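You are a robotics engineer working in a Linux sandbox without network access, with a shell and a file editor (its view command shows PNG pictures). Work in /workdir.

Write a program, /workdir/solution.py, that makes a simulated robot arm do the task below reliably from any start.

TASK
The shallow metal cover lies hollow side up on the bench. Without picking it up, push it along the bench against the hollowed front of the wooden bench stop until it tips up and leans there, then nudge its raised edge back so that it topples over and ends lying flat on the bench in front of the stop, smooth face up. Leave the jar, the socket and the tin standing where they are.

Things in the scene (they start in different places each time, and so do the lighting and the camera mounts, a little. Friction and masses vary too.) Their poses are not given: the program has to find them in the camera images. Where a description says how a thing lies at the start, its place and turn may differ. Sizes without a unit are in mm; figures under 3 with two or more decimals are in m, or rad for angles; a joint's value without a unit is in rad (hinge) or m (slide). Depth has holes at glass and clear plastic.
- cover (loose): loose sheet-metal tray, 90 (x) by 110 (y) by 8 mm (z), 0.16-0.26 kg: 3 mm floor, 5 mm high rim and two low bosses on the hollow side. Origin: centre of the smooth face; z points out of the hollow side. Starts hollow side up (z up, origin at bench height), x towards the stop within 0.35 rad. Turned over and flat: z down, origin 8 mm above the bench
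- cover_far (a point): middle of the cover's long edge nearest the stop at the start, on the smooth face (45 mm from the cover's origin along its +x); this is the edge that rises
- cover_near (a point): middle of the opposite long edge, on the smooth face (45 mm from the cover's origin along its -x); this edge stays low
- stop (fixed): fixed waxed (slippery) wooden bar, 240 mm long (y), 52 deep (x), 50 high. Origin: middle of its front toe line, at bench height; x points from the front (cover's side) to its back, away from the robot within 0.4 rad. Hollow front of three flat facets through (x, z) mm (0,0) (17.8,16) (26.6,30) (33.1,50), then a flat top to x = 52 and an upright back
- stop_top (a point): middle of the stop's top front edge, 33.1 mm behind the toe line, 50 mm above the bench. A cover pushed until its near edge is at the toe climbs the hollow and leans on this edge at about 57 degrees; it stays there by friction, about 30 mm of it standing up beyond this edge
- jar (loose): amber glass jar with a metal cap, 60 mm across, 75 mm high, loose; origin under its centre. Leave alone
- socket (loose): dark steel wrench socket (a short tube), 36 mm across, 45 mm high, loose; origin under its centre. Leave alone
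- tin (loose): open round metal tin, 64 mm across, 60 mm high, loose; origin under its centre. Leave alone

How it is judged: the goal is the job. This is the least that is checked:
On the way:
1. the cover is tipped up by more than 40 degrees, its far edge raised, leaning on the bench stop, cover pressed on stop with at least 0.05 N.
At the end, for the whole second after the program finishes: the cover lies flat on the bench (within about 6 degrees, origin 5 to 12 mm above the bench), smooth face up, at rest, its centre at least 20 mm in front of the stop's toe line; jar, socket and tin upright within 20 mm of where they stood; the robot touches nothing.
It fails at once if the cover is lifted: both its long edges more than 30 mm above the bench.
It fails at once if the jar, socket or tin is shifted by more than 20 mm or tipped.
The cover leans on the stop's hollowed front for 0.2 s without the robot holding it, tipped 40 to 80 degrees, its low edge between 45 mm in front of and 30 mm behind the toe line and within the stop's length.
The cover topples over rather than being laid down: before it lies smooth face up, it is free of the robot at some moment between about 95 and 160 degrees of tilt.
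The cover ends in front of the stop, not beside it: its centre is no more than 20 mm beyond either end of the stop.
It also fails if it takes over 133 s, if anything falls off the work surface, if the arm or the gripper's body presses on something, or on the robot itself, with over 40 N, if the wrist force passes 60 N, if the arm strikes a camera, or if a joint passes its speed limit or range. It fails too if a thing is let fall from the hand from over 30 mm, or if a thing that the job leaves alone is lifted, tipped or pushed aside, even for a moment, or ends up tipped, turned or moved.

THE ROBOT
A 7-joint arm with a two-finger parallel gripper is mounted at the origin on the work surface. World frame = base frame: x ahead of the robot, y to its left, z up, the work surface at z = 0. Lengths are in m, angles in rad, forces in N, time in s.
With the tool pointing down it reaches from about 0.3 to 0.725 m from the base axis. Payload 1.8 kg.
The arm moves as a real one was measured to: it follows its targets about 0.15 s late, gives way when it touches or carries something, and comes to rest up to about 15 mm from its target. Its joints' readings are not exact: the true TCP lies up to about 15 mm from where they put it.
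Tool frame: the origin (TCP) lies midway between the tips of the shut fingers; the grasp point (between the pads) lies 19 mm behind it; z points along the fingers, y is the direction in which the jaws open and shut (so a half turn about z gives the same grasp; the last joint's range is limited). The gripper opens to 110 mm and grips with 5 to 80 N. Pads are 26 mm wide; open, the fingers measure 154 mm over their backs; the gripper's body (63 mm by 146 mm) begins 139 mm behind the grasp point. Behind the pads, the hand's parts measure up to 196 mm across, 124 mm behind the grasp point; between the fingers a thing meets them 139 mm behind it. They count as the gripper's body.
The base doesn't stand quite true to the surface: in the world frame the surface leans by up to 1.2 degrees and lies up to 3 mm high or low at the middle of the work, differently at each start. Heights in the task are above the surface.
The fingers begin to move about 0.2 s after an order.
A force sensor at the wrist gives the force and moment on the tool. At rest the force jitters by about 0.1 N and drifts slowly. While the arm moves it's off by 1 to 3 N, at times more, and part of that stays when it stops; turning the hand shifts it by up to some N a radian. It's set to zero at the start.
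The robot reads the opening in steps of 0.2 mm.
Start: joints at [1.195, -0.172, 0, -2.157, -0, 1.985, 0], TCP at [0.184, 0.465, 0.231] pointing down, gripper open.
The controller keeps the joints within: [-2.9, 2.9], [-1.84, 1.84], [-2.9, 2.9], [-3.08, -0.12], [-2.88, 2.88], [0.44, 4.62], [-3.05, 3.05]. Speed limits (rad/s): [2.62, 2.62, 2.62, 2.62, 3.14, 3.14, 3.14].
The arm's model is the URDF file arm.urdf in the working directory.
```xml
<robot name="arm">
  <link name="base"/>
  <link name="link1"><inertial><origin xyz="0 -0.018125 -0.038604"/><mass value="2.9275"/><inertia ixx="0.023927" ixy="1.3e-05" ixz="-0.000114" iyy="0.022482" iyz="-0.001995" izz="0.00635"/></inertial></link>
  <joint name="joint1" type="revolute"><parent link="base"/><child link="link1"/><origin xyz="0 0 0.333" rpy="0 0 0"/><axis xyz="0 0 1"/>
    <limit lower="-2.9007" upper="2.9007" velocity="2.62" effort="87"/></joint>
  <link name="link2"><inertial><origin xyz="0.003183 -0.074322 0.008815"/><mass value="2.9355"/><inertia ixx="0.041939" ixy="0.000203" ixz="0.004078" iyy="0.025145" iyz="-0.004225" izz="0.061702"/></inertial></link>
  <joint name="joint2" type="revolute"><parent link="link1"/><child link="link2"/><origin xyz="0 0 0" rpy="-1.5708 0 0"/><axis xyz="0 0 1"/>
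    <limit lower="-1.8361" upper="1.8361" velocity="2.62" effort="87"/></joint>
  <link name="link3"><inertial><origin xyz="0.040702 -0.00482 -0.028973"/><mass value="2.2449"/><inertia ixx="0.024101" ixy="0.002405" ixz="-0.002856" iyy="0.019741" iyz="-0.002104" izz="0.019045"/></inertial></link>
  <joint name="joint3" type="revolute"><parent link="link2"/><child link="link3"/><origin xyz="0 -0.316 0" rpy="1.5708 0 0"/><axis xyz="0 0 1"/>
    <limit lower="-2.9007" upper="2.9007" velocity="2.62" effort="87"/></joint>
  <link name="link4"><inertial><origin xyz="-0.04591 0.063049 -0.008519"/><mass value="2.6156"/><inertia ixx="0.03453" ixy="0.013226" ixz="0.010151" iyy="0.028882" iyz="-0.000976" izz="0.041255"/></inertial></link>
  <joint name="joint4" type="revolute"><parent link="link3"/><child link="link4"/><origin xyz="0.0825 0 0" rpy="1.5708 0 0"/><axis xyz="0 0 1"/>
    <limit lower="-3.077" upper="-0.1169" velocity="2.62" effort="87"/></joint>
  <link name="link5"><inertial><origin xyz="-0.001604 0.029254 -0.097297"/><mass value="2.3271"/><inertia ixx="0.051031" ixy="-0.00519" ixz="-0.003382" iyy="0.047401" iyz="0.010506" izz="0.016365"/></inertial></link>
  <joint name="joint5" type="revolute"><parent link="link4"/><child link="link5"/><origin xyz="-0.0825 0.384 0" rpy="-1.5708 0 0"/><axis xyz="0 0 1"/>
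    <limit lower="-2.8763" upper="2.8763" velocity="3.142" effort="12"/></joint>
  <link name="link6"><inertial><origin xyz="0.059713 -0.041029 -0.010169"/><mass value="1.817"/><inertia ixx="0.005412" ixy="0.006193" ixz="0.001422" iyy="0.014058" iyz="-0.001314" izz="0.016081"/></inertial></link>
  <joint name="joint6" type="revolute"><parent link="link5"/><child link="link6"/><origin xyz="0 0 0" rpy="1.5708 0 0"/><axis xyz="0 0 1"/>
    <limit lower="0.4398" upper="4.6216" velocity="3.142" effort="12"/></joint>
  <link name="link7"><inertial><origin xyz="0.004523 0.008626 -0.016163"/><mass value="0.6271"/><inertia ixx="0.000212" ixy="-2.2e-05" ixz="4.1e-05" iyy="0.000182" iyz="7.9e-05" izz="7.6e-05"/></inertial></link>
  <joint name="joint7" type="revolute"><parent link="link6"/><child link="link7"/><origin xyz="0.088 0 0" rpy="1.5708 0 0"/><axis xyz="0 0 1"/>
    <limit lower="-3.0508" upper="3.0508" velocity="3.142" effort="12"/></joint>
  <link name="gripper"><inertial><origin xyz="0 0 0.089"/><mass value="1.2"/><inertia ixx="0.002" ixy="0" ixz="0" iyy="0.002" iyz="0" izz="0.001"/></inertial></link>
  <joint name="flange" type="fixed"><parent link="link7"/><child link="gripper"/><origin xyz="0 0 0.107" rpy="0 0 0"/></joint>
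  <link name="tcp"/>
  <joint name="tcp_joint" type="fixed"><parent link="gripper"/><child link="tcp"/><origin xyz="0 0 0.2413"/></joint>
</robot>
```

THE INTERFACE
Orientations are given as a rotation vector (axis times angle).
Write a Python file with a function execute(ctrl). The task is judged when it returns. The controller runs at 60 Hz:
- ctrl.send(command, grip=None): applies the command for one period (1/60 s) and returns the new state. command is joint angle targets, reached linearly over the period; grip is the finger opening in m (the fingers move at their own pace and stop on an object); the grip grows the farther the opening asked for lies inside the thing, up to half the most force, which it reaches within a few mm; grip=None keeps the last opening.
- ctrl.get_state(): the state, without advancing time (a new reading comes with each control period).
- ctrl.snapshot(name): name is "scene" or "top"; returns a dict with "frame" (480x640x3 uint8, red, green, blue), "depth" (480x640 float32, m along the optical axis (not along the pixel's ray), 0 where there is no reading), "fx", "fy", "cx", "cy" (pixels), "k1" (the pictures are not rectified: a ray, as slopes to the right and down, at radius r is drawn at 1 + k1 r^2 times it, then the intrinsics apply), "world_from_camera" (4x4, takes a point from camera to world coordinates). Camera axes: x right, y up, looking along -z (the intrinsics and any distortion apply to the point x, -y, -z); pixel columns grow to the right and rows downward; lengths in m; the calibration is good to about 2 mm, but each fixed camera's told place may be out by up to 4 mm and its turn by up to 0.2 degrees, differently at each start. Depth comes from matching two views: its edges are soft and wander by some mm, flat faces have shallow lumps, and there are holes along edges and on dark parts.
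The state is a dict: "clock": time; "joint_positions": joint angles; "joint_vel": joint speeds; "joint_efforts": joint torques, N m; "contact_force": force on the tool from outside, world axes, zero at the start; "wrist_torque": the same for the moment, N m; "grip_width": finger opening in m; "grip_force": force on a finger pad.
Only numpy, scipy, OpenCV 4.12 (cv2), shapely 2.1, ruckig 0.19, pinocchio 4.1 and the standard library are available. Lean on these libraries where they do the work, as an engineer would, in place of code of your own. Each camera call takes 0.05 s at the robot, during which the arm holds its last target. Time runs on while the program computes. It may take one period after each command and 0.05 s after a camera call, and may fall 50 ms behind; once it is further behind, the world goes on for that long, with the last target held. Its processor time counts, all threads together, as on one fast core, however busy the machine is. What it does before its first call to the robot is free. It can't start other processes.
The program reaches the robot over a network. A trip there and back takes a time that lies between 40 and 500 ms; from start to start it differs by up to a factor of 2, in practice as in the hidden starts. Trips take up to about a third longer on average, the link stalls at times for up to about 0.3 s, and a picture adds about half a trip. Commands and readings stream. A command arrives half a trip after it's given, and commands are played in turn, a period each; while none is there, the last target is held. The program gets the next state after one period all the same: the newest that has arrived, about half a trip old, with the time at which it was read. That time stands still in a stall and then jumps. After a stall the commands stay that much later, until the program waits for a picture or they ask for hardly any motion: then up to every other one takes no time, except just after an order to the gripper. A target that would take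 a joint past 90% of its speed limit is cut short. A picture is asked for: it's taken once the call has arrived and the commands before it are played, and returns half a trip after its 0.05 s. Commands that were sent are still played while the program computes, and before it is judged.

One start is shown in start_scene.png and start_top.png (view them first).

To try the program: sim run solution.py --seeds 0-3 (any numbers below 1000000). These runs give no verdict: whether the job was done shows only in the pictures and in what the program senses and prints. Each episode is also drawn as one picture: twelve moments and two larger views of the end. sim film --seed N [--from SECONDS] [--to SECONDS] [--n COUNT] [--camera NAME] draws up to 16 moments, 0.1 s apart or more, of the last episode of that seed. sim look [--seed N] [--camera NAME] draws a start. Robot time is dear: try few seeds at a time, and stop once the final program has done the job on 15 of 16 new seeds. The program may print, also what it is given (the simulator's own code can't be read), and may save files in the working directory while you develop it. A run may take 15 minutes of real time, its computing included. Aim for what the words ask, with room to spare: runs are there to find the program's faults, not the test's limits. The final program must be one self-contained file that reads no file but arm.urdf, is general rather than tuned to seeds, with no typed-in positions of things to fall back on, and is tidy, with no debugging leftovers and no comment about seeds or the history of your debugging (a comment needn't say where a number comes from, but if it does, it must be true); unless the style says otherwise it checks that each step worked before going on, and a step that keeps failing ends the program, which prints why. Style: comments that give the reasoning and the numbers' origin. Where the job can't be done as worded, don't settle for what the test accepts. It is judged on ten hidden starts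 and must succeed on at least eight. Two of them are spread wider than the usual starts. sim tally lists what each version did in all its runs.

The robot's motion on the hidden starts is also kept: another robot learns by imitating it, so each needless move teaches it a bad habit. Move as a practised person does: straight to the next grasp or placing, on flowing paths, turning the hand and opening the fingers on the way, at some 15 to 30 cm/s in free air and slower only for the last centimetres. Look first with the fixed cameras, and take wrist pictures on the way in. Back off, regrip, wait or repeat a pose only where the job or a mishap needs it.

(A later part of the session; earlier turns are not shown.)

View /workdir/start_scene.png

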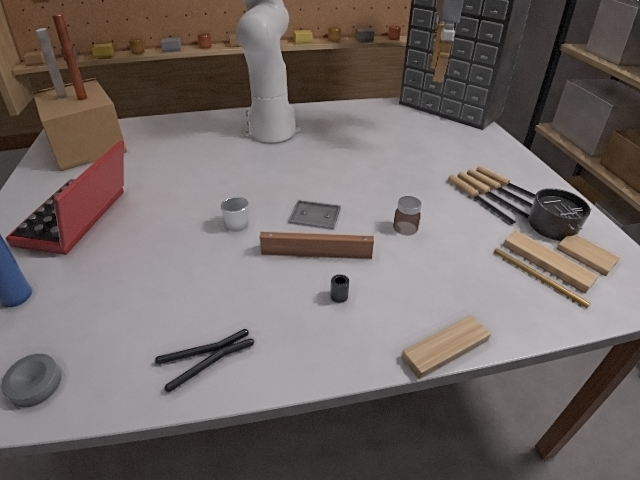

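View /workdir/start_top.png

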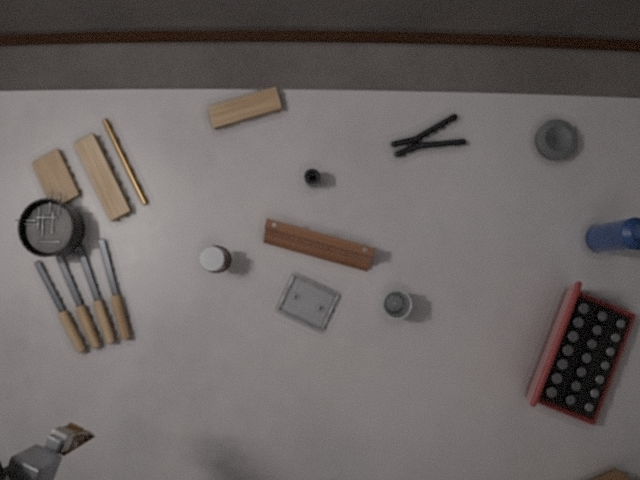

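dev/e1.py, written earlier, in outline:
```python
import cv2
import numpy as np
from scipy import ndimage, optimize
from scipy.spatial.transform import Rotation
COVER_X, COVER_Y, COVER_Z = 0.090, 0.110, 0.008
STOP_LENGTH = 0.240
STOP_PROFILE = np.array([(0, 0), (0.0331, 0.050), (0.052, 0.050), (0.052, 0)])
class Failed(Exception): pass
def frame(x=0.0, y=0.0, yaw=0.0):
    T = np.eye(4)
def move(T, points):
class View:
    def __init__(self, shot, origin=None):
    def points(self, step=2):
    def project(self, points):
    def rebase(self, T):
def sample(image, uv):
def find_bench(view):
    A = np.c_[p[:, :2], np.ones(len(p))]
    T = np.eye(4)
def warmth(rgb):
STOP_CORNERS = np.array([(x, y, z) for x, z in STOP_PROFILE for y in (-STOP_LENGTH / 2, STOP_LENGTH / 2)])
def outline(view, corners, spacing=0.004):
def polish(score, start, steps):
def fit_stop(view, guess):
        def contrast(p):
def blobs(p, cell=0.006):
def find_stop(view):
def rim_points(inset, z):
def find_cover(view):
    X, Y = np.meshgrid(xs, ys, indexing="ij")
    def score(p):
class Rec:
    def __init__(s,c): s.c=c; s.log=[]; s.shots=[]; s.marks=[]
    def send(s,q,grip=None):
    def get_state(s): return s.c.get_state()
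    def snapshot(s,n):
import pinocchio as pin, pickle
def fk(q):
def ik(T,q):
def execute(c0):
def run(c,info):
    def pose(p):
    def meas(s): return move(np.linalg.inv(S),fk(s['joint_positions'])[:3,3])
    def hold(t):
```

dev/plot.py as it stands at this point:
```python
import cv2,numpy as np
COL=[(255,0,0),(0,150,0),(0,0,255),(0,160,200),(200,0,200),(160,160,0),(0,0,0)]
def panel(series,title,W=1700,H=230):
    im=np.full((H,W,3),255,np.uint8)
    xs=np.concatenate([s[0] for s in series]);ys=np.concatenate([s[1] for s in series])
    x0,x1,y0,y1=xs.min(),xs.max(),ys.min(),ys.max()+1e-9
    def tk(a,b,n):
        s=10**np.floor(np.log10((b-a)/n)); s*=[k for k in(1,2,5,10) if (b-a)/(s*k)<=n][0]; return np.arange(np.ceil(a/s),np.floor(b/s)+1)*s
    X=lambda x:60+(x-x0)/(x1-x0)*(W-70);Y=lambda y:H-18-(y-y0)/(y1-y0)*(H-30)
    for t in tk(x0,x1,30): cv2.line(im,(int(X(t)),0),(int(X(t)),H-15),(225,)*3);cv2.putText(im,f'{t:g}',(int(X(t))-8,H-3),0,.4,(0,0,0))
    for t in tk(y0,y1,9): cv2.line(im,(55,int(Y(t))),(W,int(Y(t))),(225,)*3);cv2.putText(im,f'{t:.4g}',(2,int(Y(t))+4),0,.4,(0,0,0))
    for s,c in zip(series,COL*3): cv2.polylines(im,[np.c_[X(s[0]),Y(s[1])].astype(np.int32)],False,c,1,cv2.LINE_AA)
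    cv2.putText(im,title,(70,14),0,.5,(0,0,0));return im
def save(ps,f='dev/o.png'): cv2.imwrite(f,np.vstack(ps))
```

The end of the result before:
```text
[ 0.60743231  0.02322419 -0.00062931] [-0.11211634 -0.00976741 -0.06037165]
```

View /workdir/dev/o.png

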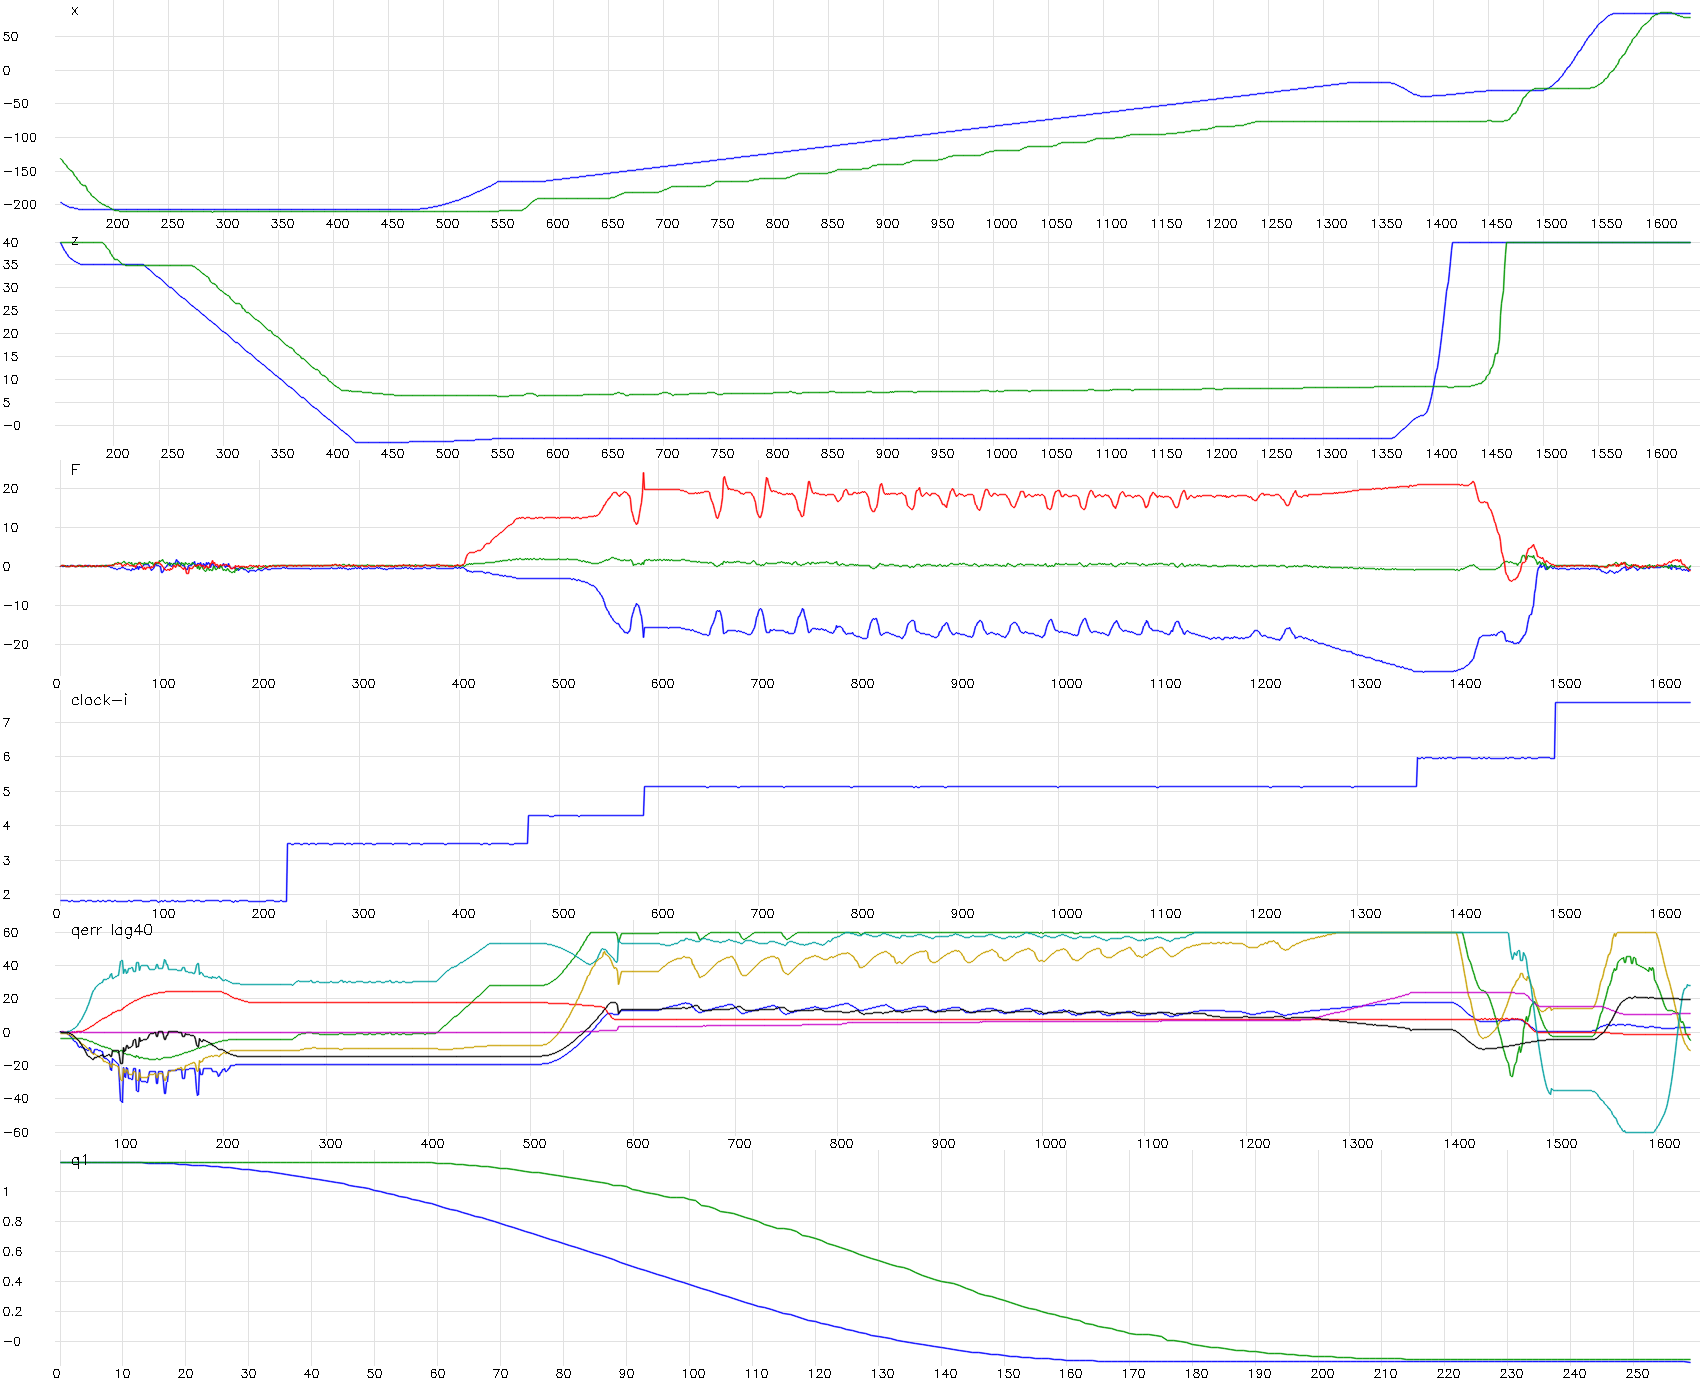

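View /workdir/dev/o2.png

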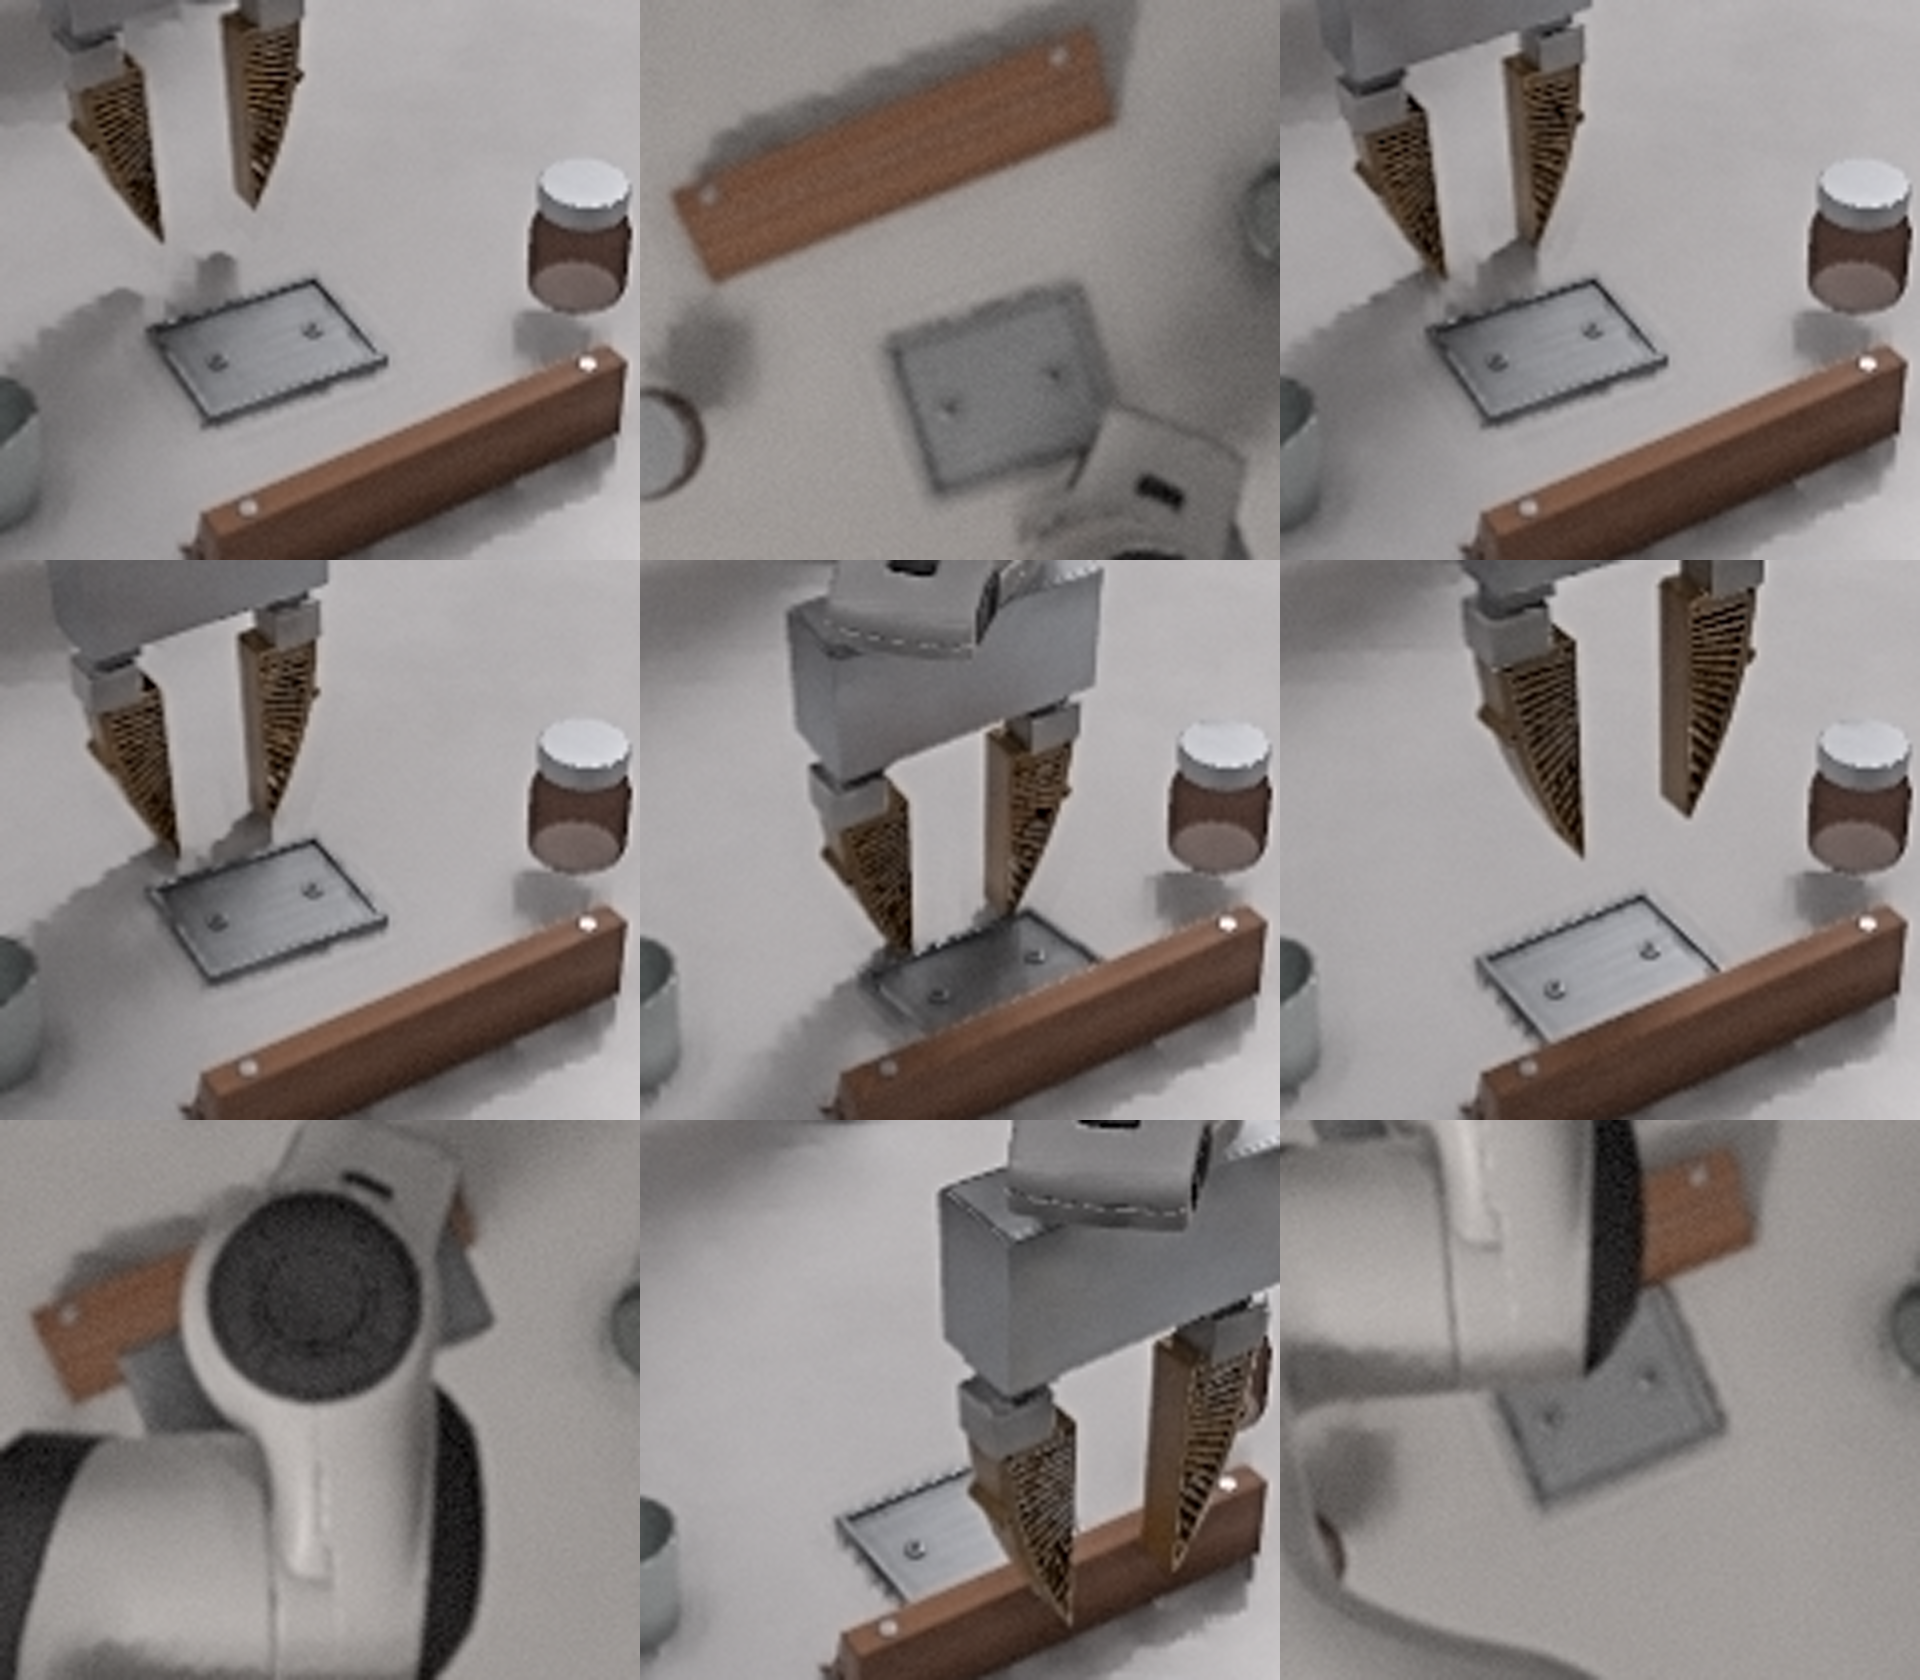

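```bash
cd /workdir; cat > dev/a2.py <<'E'
import sys; sys.path.insert(0,'dev')
from e1 import *; from plot import *
np.set_printoptions(precision=3,suppress=True,linewidth=160)
d=pickle.load(open('data/e1.pk','rb'));S=d['info']['S']
g=lambda k:np.array([l[1][k] for l in d['log']])
Qc=np.array([l[0] for l in d['log']]);Q=g('joint_positions');V=g('joint_vel');E=g('joint_efforts');F=g('contact_force');M=g('wrist_torque');t=g('clock')
G=np.array([pin.computeGeneralizedGravity(model,data,q).copy() for q in Q])
Js=np.array([pin.computeFrameJacobian(model,data,q,fid,pin.LOCAL_WORLD_ALIGNED).copy() for q in Q])
ext=np.einsum('nij,ni->nj',Js[:,:3],F)
i=np.arange(len(Q))
save([panel([(i,(E-G)[:,k]),(i,-ext[:,k]),(i,np.clip(V[:,k]*20,-3,3))],f'j{k+1} effort-g, -ext, vel',H=200) for k in range(7)])
for k in (227,468,585,1359,1497,1633):
    T0,T1=fk(Qc[k]),fk(Q[k]); print(k,(Qc[k]-Q[k]),(T0[:3,3]-T1[:3,3])*1e3,pin.log3(T0[:3,:3]@T1[:3,:3].T),F[k],M[k],'\n     ',(E-G)[k-10:k].mean(0))
E
python3 dev/a2.py
```

View /workdir/dev/o.png

```text
227 [-0.019 -0.004  0.018 -0.011 -0.     0.028 -0.015] [ 4.148 -1.885 -0.011] [-0.004 -0.021  0.013] [-0.51   0.052 -0.009] [-0.035 -0.111 -0.003] 
      [-0.762 -0.095  0.883 -0.165 -0.174  0.95  -0.395]
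468 [-0.019  0.028  0.018 -0.008 -0.     0.053 -0.015] [  4.012  -1.494 -10.226] [-0.003 -0.017  0.013] [-3.452  0.573 12.39 ] [-0.126  1.002 -0.071] 
      [-0.787  4.113  0.864 -2.498 -0.18   0.959 -0.403]
585 [0.014 0.064 0.007 0.047 0.002 0.04  0.019] [23.511  7.031 -9.619] [-0.002 -0.022  0.   ] [-16.876  -6.226  24.415] [-2.834  6.062 -0.335] 
      [2.984 3.034 2.978 2.899 0.006 2.082 0.173]
1359 [0.018 0.081 0.007 0.072 0.023 0.107 0.003] [ 53.621  19.275 -12.2  ] [ 0.017 -0.098  0.006] [-24.629 -10.482  21.18 ] [-4.118  8.585 -0.143] 
      [ 6.995  3.521  6.746  8.229  1.105  6.247 -0.164]
1497 [ 0.001 -0.003 -0.     0.016  0.015 -0.04  -0.005] [-5.029  3.524  5.543] [ 0.012  0.021 -0.004] [-0.228 -0.339  0.138] [-0.036 -0.059 -0.007] 
      [ 0.2   -0.577  0.214  0.565  0.735 -1.091 -0.045]
1633 [ 0.003 -0.003 -0.002 -0.013  0.011  0.032  0.02 ] [ 5.408  3.855 -1.645] [ 0.009 -0.021 -0.024] [-0.89  -0.294 -1.145] [ 0.006 -0.108 -0.009] 
      [ 0.477 -0.822  0.371  0.132  0.741  1.085  0.49 ]
```

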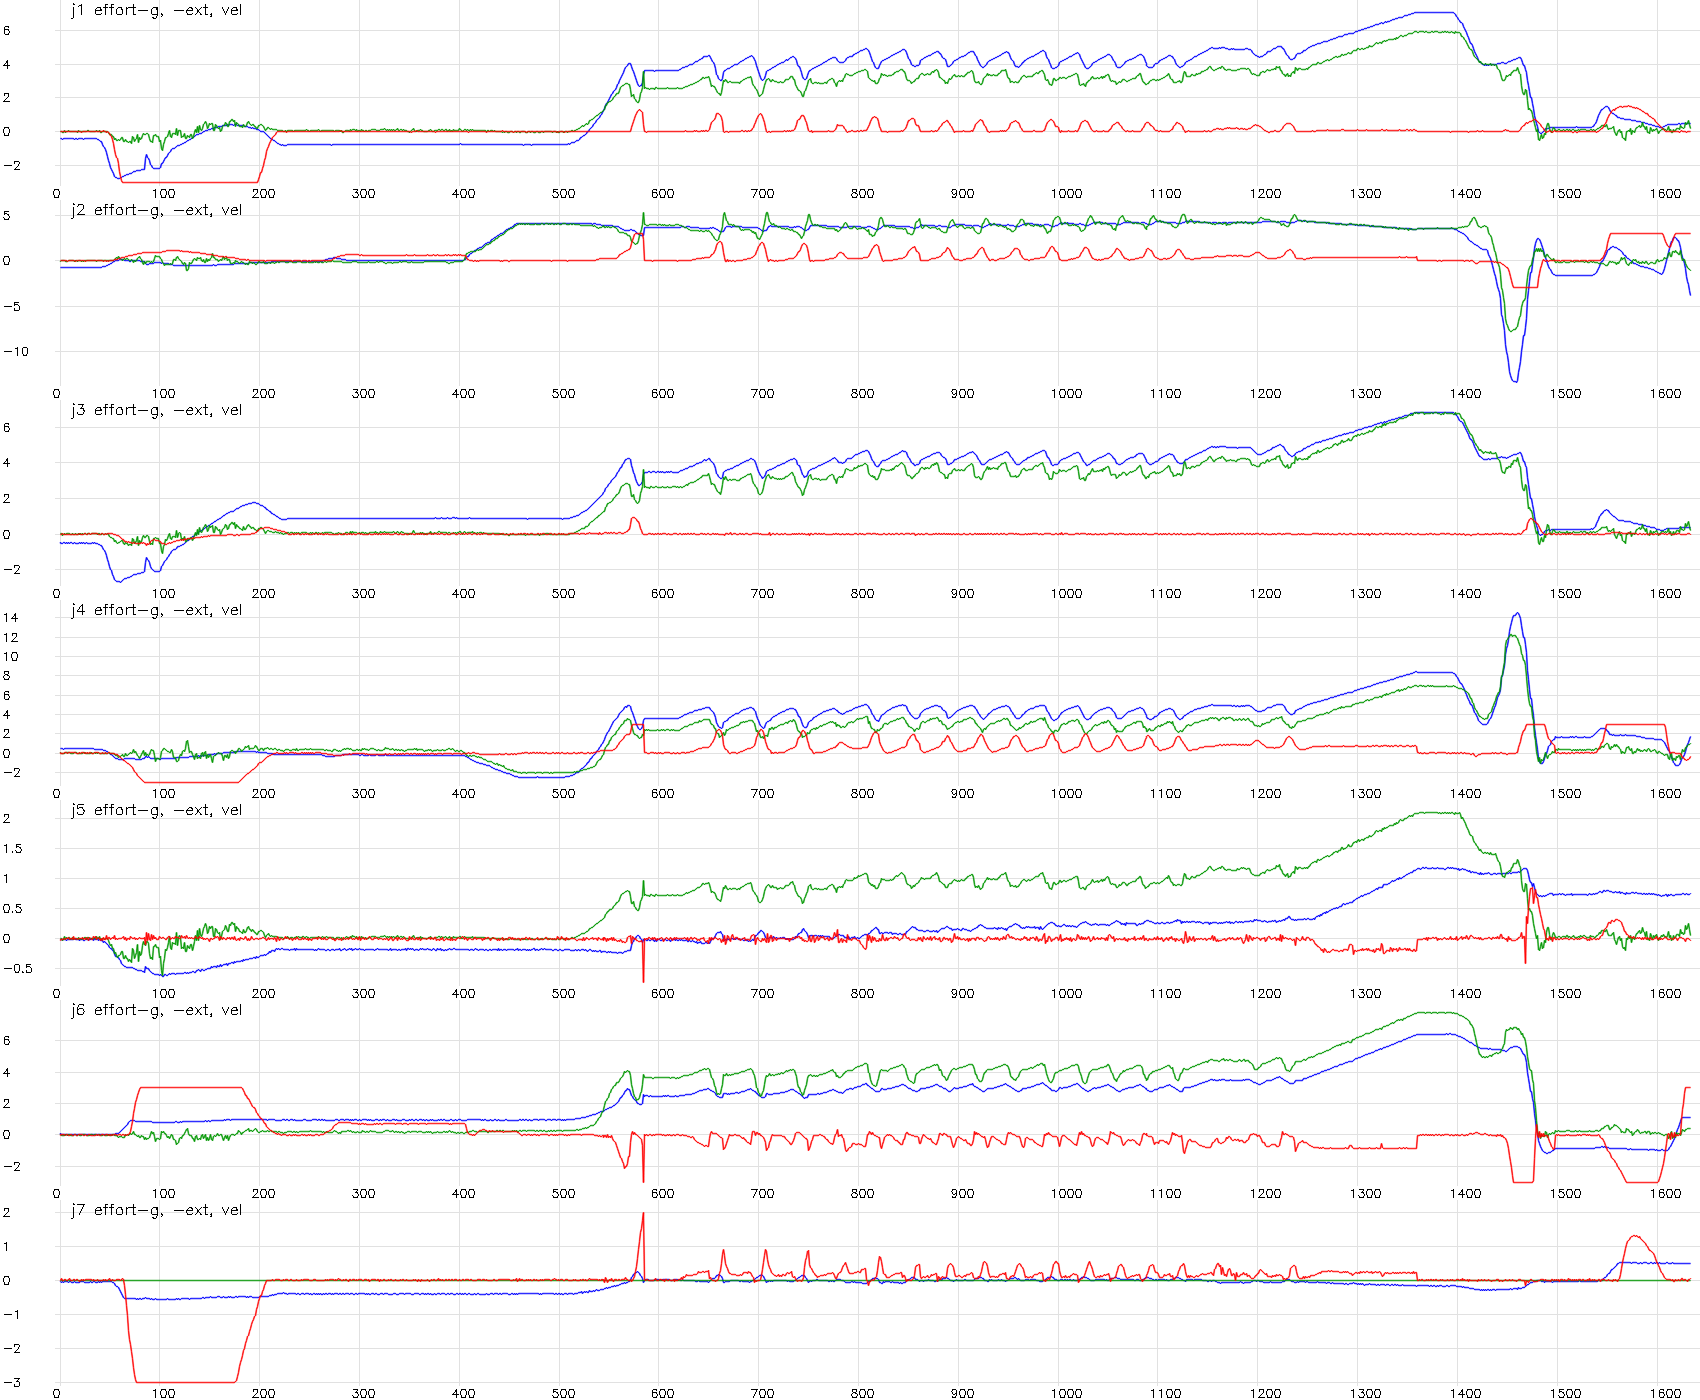

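```bash
cd /workdir; cat > dev/a3.py <<'E'
import sys; sys.path.insert(0,'dev')
from e1 import *; from plot import *
np.set_printoptions(precision=3,suppress=True,linewidth=160)
d=pickle.load(open('data/e1.pk','rb'));S=d['info']['S']
g=lambda k:np.array([l[1][k] for l in d['log']])
Qc=np.array([l[0] for l in d['log']]);Q=g('joint_positions');V=g('joint_vel');E=g('joint_efforts');F=g('contact_force');M=g('wrist_torque');t=g('clock')
G=np.array([pin.computeGeneralizedGravity(model,data,q).copy() for q in Q])
idx=np.array([i for i in range(60,len(Q)) if all(not(0<=i-k+2<50) for k in(228,469,586,1360,1498))])
for name in('gripper','tcp'):
  f=model.getFrameId(name)
  Js=np.array([pin.computeFrameJacobian(model,data,q,f,pin.LOCAL_WORLD_ALIGNED).copy() for q in Q])
  for lag in range(28,42,2):
    A=[];b=[]
    for i in idx:
        e=Qc[i-lag]-Q[i];J=Js[i];v=V[i]
        A.append(np.c_[J[:3].T@J[:3]@e,J[3:].T@J[3:]@e,np.diag(e),-J[:3].T@J[:3]@v,-J[3:].T@J[3:]@v,-np.diag(v),np.eye(7)]);b.append(E[i]-G[i])
    A=np.vstack(A);b=np.concatenate(b);c=np.linalg.lstsq(A,b,rcond=None)[0]
    print(name,lag,(A@c-b).std().round(3),c.round(1))
sc=View(d['shots'][1][2]); sc.rebase(find_bench(sc)); ps,_=fit_stop(sc,[0.6075,0.0232,0.3594]); sc.rebase(frame(*ps))
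ims=[]
for n,k,s,st in d['shots'][2:]:
    if n!='scene':continue
    v=View(s,sc.pose); T=np.linalg.inv(S)@fk(st['joint_positions']); print(k,T[:3,3])
    c0=v.project(T[:3,3]+[.02,0,0]).round().astype(int)-[45,45]
    im=cv2.resize(s['frame'][c0[1]:c0[1]+80,c0[0]:c0[0]+90,::-1],None,fx=7,fy=7,interpolation=cv2.INTER_CUBIC)
    px=lambda P:np.round((v.project(P)-c0+.5)*7-.5).astype(np.int32)
    for sg in(-1,1):
        cv2.polylines(im,[px(move(T,[[-.013,sg*.03,-.1],[-.013,sg*.03,0],[.013,sg*.03,0],[.013,sg*.03,-.1]]))],False,(0,255,0))
    for x in(-.09,): cv2.polylines(im,[px(np.array([[x,-.1,.008],[x,.1,.008]]))],False,(0,0,255))
    ims.append(im)
cv2.imwrite('dev/o2.png',np.vstack([np.hstack(ims[i:i+3]) for i in(0,3)]))
E
python3 dev/a3.py
```

View /workdir/dev/o2.png

```text
gripper 28 0.703 [433.1   6.6  69.4  41.    8.2  37.7  52.3  33.6  13.   68.9   0.5  19.    8.1  37.7  11.2   1.9   8.8  -0.    1.    0.    1.7   0.7  -0.1   0.2  -0.1]
gripper 30 0.565 [512.7   7.1  64.9  37.8  21.8  37.1  50.8  32.9  13.   70.6   0.6  15.6   7.1  29.5  10.4   1.8   7.3  -0.1   0.8   0.    1.2   0.5  -0.1   0.1  -0.1]
gripper 32 0.423 [592.4   8.2  56.6  34.5  35.2  35.3  48.4  31.5  12.7  67.1   0.8  11.7   6.4  19.8   9.2   1.8   5.6  -0.1   0.5   0.1   0.8   0.4  -0.1   0.1  -0.1]
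gripper 34 0.291 [662.1  10.2  47.1  31.8  45.9  32.6  44.7  29.5  11.9  57.2   1.1   8.1   6.3   9.3   7.8   2.    4.   -0.    0.3   0.2   0.4   0.2  -0.1   0.   -0.1]
gripper 36 0.205 [712.2  12.9  39.3  30.3  51.9  29.7  39.9  27.   10.9  40.7   1.6   5.2   6.6  -0.5   6.4   2.5   2.5   0.4   0.1   0.3   0.1   0.1  -0.    0.   -0.1]
gripper 38 0.223 [737.1  16.1  35.   30.3  51.7  27.2  34.4  24.4   9.7  19.2   2.    3.    7.1  -8.2   5.    3.    1.3   1.    0.    0.4  -0.   -0.    0.   -0.   -0.1]
gripper 40 0.314 [736.7  19.1  34.9  31.4  45.1  25.7  28.7  22.2   8.7  -4.9   2.2   1.3   7.5 -12.9   3.8   3.6   0.4   1.9   0.    0.5  -0.   -0.1   0.1  -0.   -0. ]
tcp 28 0.712 [327.6 -15.5  86.1  71.8  45.3   7.9  36.1  19.5  22.6  52.7  -6.3  23.   13.9  23.4   1.9 -25.1   1.2  -1.2   1.3   0.    1.5  -0.2  -0.4  -0.3  -0.3]
tcp 30 0.631 [365.3 -17.2  86.4  74.2  55.4   4.   34.   16.6  24.1  50.3  -5.9  20.   13.   16.4   0.8 -26.7  -0.6  -1.3   1.1   0.    1.2  -0.4  -0.5  -0.4  -0.3]
tcp 32 0.57 [400.8 -18.5  83.3  76.3  63.6  -0.5  31.5  13.4  25.1  45.2  -5.2  16.2  12.    8.4  -0.4 -27.8  -2.2  -1.5   1.    0.1   1.   -0.6  -0.5  -0.4  -0.3]
tcp 34 0.539 [430.  -19.1  78.7  78.1  68.6  -4.9  28.6  10.3  25.5  37.1  -4.3  12.3  10.8  -0.2  -1.3 -27.9  -3.4  -1.7   0.9   0.1   0.8  -0.8  -0.5  -0.5  -0.3]
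tcp 36 0.54 [449.3 -18.5  74.4  79.4  69.   -8.4  25.5   7.6  25.3  26.2  -3.2   8.6   9.5  -8.8  -1.9 -26.9  -4.3  -2.    0.8   0.2   0.7  -0.9  -0.5  -0.5  -0.3]
tcp 38 0.569 [456.9 -17.   71.9  80.2  64.2 -10.4  22.3   5.4  24.6  13.3  -2.1   5.3   8.  -16.9  -2.1 -24.9  -4.7  -2.1   0.8   0.3   0.6  -1.   -0.5  -0.5  -0.3]
tcp 40 0.617 [453.  -14.7  71.8  80.6  54.5 -10.6  19.2   3.8  23.5  -0.4  -1.    2.2   6.4 -24.   -2.  -22.1  -4.7  -2.2   0.8   0.3   0.7  -1.   -0.5  -0.5  -0.3]
228 [-0.21  -0.007  0.035]
469 [-0.211 -0.007  0.007]
586 [-0.191 -0.008  0.007]
1360 [-0.076 -0.009  0.009]
1498 [-0.027 -0.015  0.115]
1634 [ 0.081 -0.012  0.065]
```

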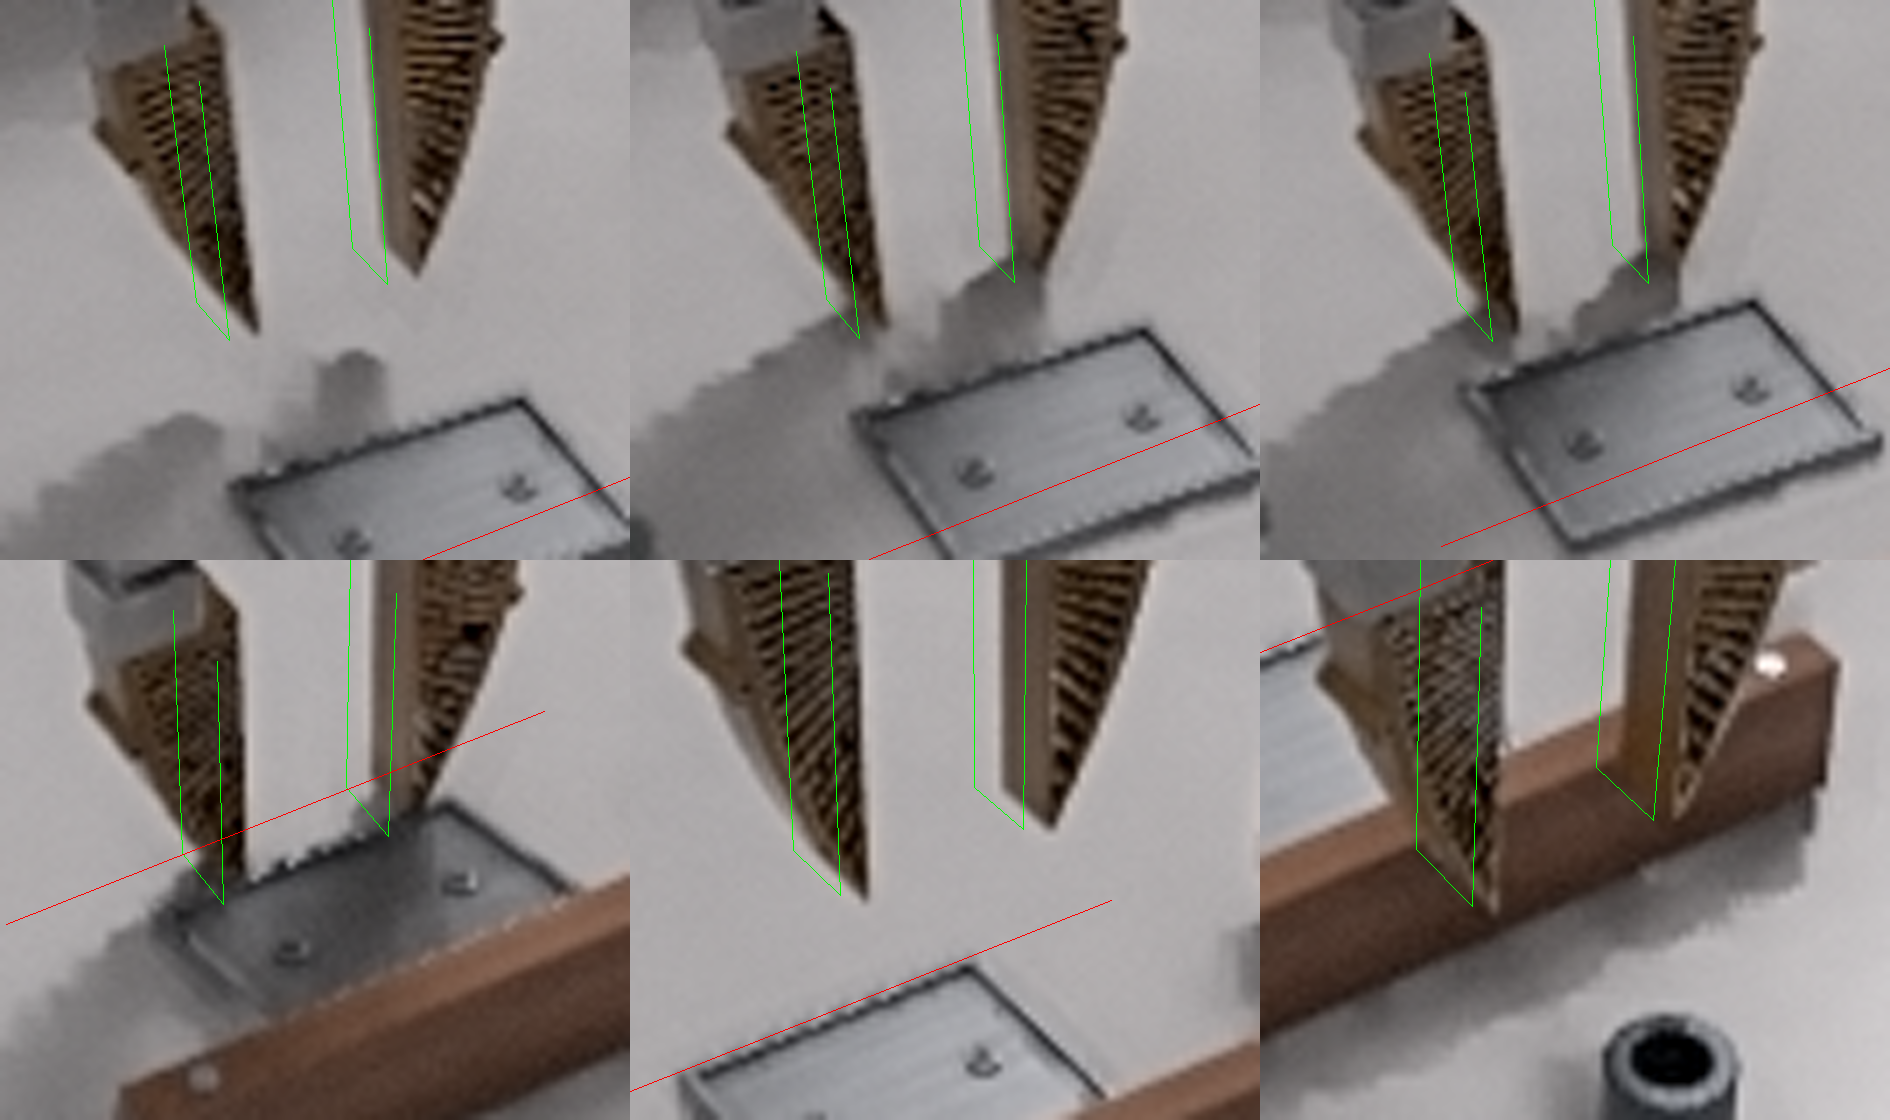

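```bash
cd /workdir; cat > dev/a4.py <<'E'
import sys; sys.path.insert(0,'dev')
from e1 import *; from plot import *
from scipy.signal import savgol_filter
np.set_printoptions(precision=3,suppress=True,linewidth=160)
d=pickle.load(open('data/e1.pk','rb'));S=d['info']['S']
g=lambda k:np.array([l[1][k] for l in d['log']])
Qc=np.array([l[0] for l in d['log']]);Q=g('joint_positions');V=g('joint_vel');E=g('joint_efforts');F=g('contact_force');M=g('wrist_torque');t=g('clock')
A=savgol_filter(V,9,2,deriv=1,delta=1/60,axis=0)
G=np.array([pin.rnea(model,data,q,v,a).copy() for q,v,a in zip(Q,V,A)])
R=E-G
i=np.arange(len(Q)); m=(i<405)|(i>1484); j=np.arange(m.sum())
save([panel([(j,R[m,k]),(j,np.clip(V[m,k]*10,-1.5,1.5))],f'j{k+1} effort-rnea, vel',H=200) for k in range(7)])
print(R[:20].mean(0))
E
python3 dev/a4.py
```

View /workdir/dev/o.png

```text
[-0.423 -0.753 -0.498  0.427 -0.011  0.042 -0.056]
```

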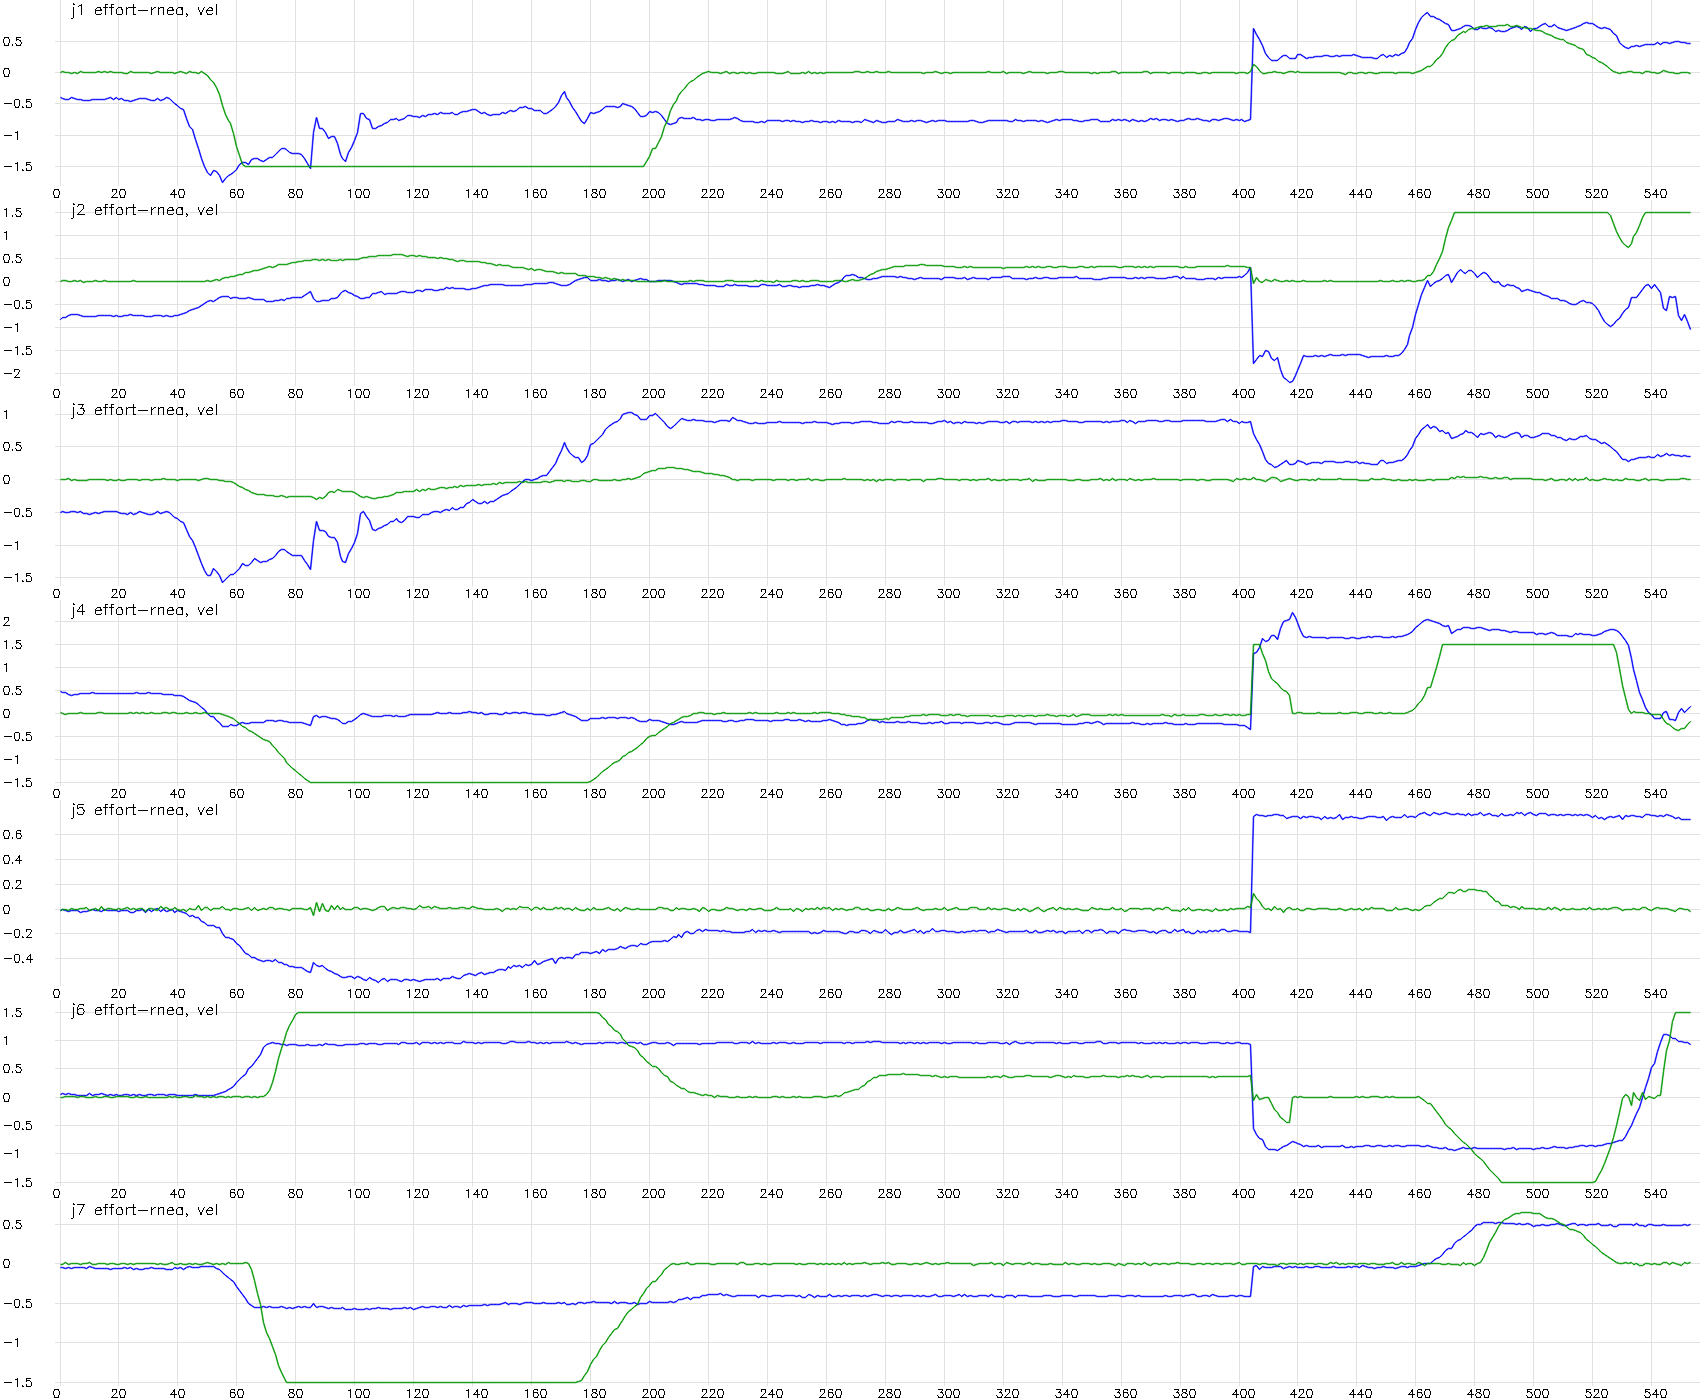

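```bash
cd /workdir; cat > dev/a5.py <<'E'
import sys; sys.path.insert(0,'dev')
from e1 import *; from plot import *
from scipy.signal import savgol_filter
np.set_printoptions(precision=3,suppress=True,linewidth=160)
d=pickle.load(open('data/e1.pk','rb'));S=d['info']['S']
g=lambda k:np.array([l[1][k] for l in d['log']])
Qc=np.array([l[0] for l in d['log']]);Q=g('joint_positions');V=g('joint_vel');E=g('joint_efforts')
f=model.getFrameId('gripper')
def K(q):
    J=pin.computeFrameJacobian(model,data,q,f,pin.LOCAL_WORLD_ALIGNED)
    return J.T@np.diag([750]*3+[15]*3)@J+np.diag([40,30,50,25,35,25,10]),J.T@np.diag([37]*3+[2]*3)@J+np.diag([4,6,5,5,3,2,1])
for k,lag in ((10,5),(227,1),(330,37),(390,37),(468,1),(1359,1),(1510,12),(1568,37)):
    Kk,D=K(Q[k]); tau=Kk@(Qc[k-lag]-Q[k])-D@V[k]
    print(k,tau,E[k]-pin.computeGeneralizedGravity(model,data,Q[k])-tau,'\n    v',V[k])
J=pin.computeFrameJacobian(model,data,Q[468],fid,pin.LOCAL_WORLD_ALIGNED);print(J@np.linalg.inv(K(Q[468])[0])@J.T*1e3)
E
python3 dev/a5.py
```

```text
10 [-0.117 -0.822 -0.101  0.452 -0.007  0.077 -0.001] [-0.316  0.066 -0.413 -0.02   0.    -0.024 -0.037] 
    v [ 0.    -0.001 -0.     0.    -0.001 -0.     0.002]
227 [-0.866 -0.473  0.778 -0.149 -0.18   0.979 -0.339] [ 0.036  0.374  0.038 -0.015  0.003 -0.013 -0.059] 
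    v [-0.002  0.001  0.003  0.     0.    -0.001  0.   ]
330 [-0.808 -0.27   0.855 -0.229 -0.181  0.963 -0.346] [ 0.044  0.35   0.015 -0.001 -0.004 -0.018 -0.071] 
    v [-0.001  0.031 -0.002 -0.005 -0.001  0.037 -0.001]
390 [-0.812 -0.273  0.839 -0.223 -0.175  0.974 -0.344] [ 0.048  0.338  0.058 -0.003  0.005 -0.022 -0.071] 
    v [-0.001  0.032 -0.001 -0.004 -0.001  0.035  0.   ]
468 [-0.849  3.796  0.795 -2.539 -0.18   0.967 -0.34 ] [ 0.058  0.312  0.049  0.053 -0.004 -0.014 -0.054] 
    v [-0.     0.001  0.001  0.     0.    -0.    -0.   ]
1359 [ 7.277  3.16   6.976  8.421  1.136  6.436 -0.098] [-0.168  0.306 -0.142 -0.009  0.012 -0.033 -0.077] 
    v [ 0.004  0.022 -0.001  0.035 -0.01  -0.043  0.011]
1510 [ 0.204 -1.927  0.183  1.686  0.727 -0.84   0.024] [ 0.055  0.316  0.085 -0.047  0.002 -0.03  -0.068] 
    v [-0.    -0.001  0.001 -0.     0.001 -0.002 -0.001]
1568 [ 0.747  0.392  0.636  1.881  0.736 -0.883  0.56 ] [-0.019  0.142  0.084 -0.016  0.006 -0.003 -0.036] 
    v [ 0.075  0.395  0.002  0.548  0.006 -0.145  0.047]
[[ 2.562 -0.152  0.552 -0.594 -5.774 -0.009]
 [-0.152  1.522 -0.067  1.691  0.568 -0.052]
 [ 0.552 -0.067  0.969 -0.178 -1.552 -0.001]
 [-0.594  1.691 -0.178  6.588  1.77  -2.621]
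 [-5.774  0.568 -1.552  1.77  19.398  0.357]
 [-0.009 -0.052 -0.001 -2.621  0.357 43.462]]
```

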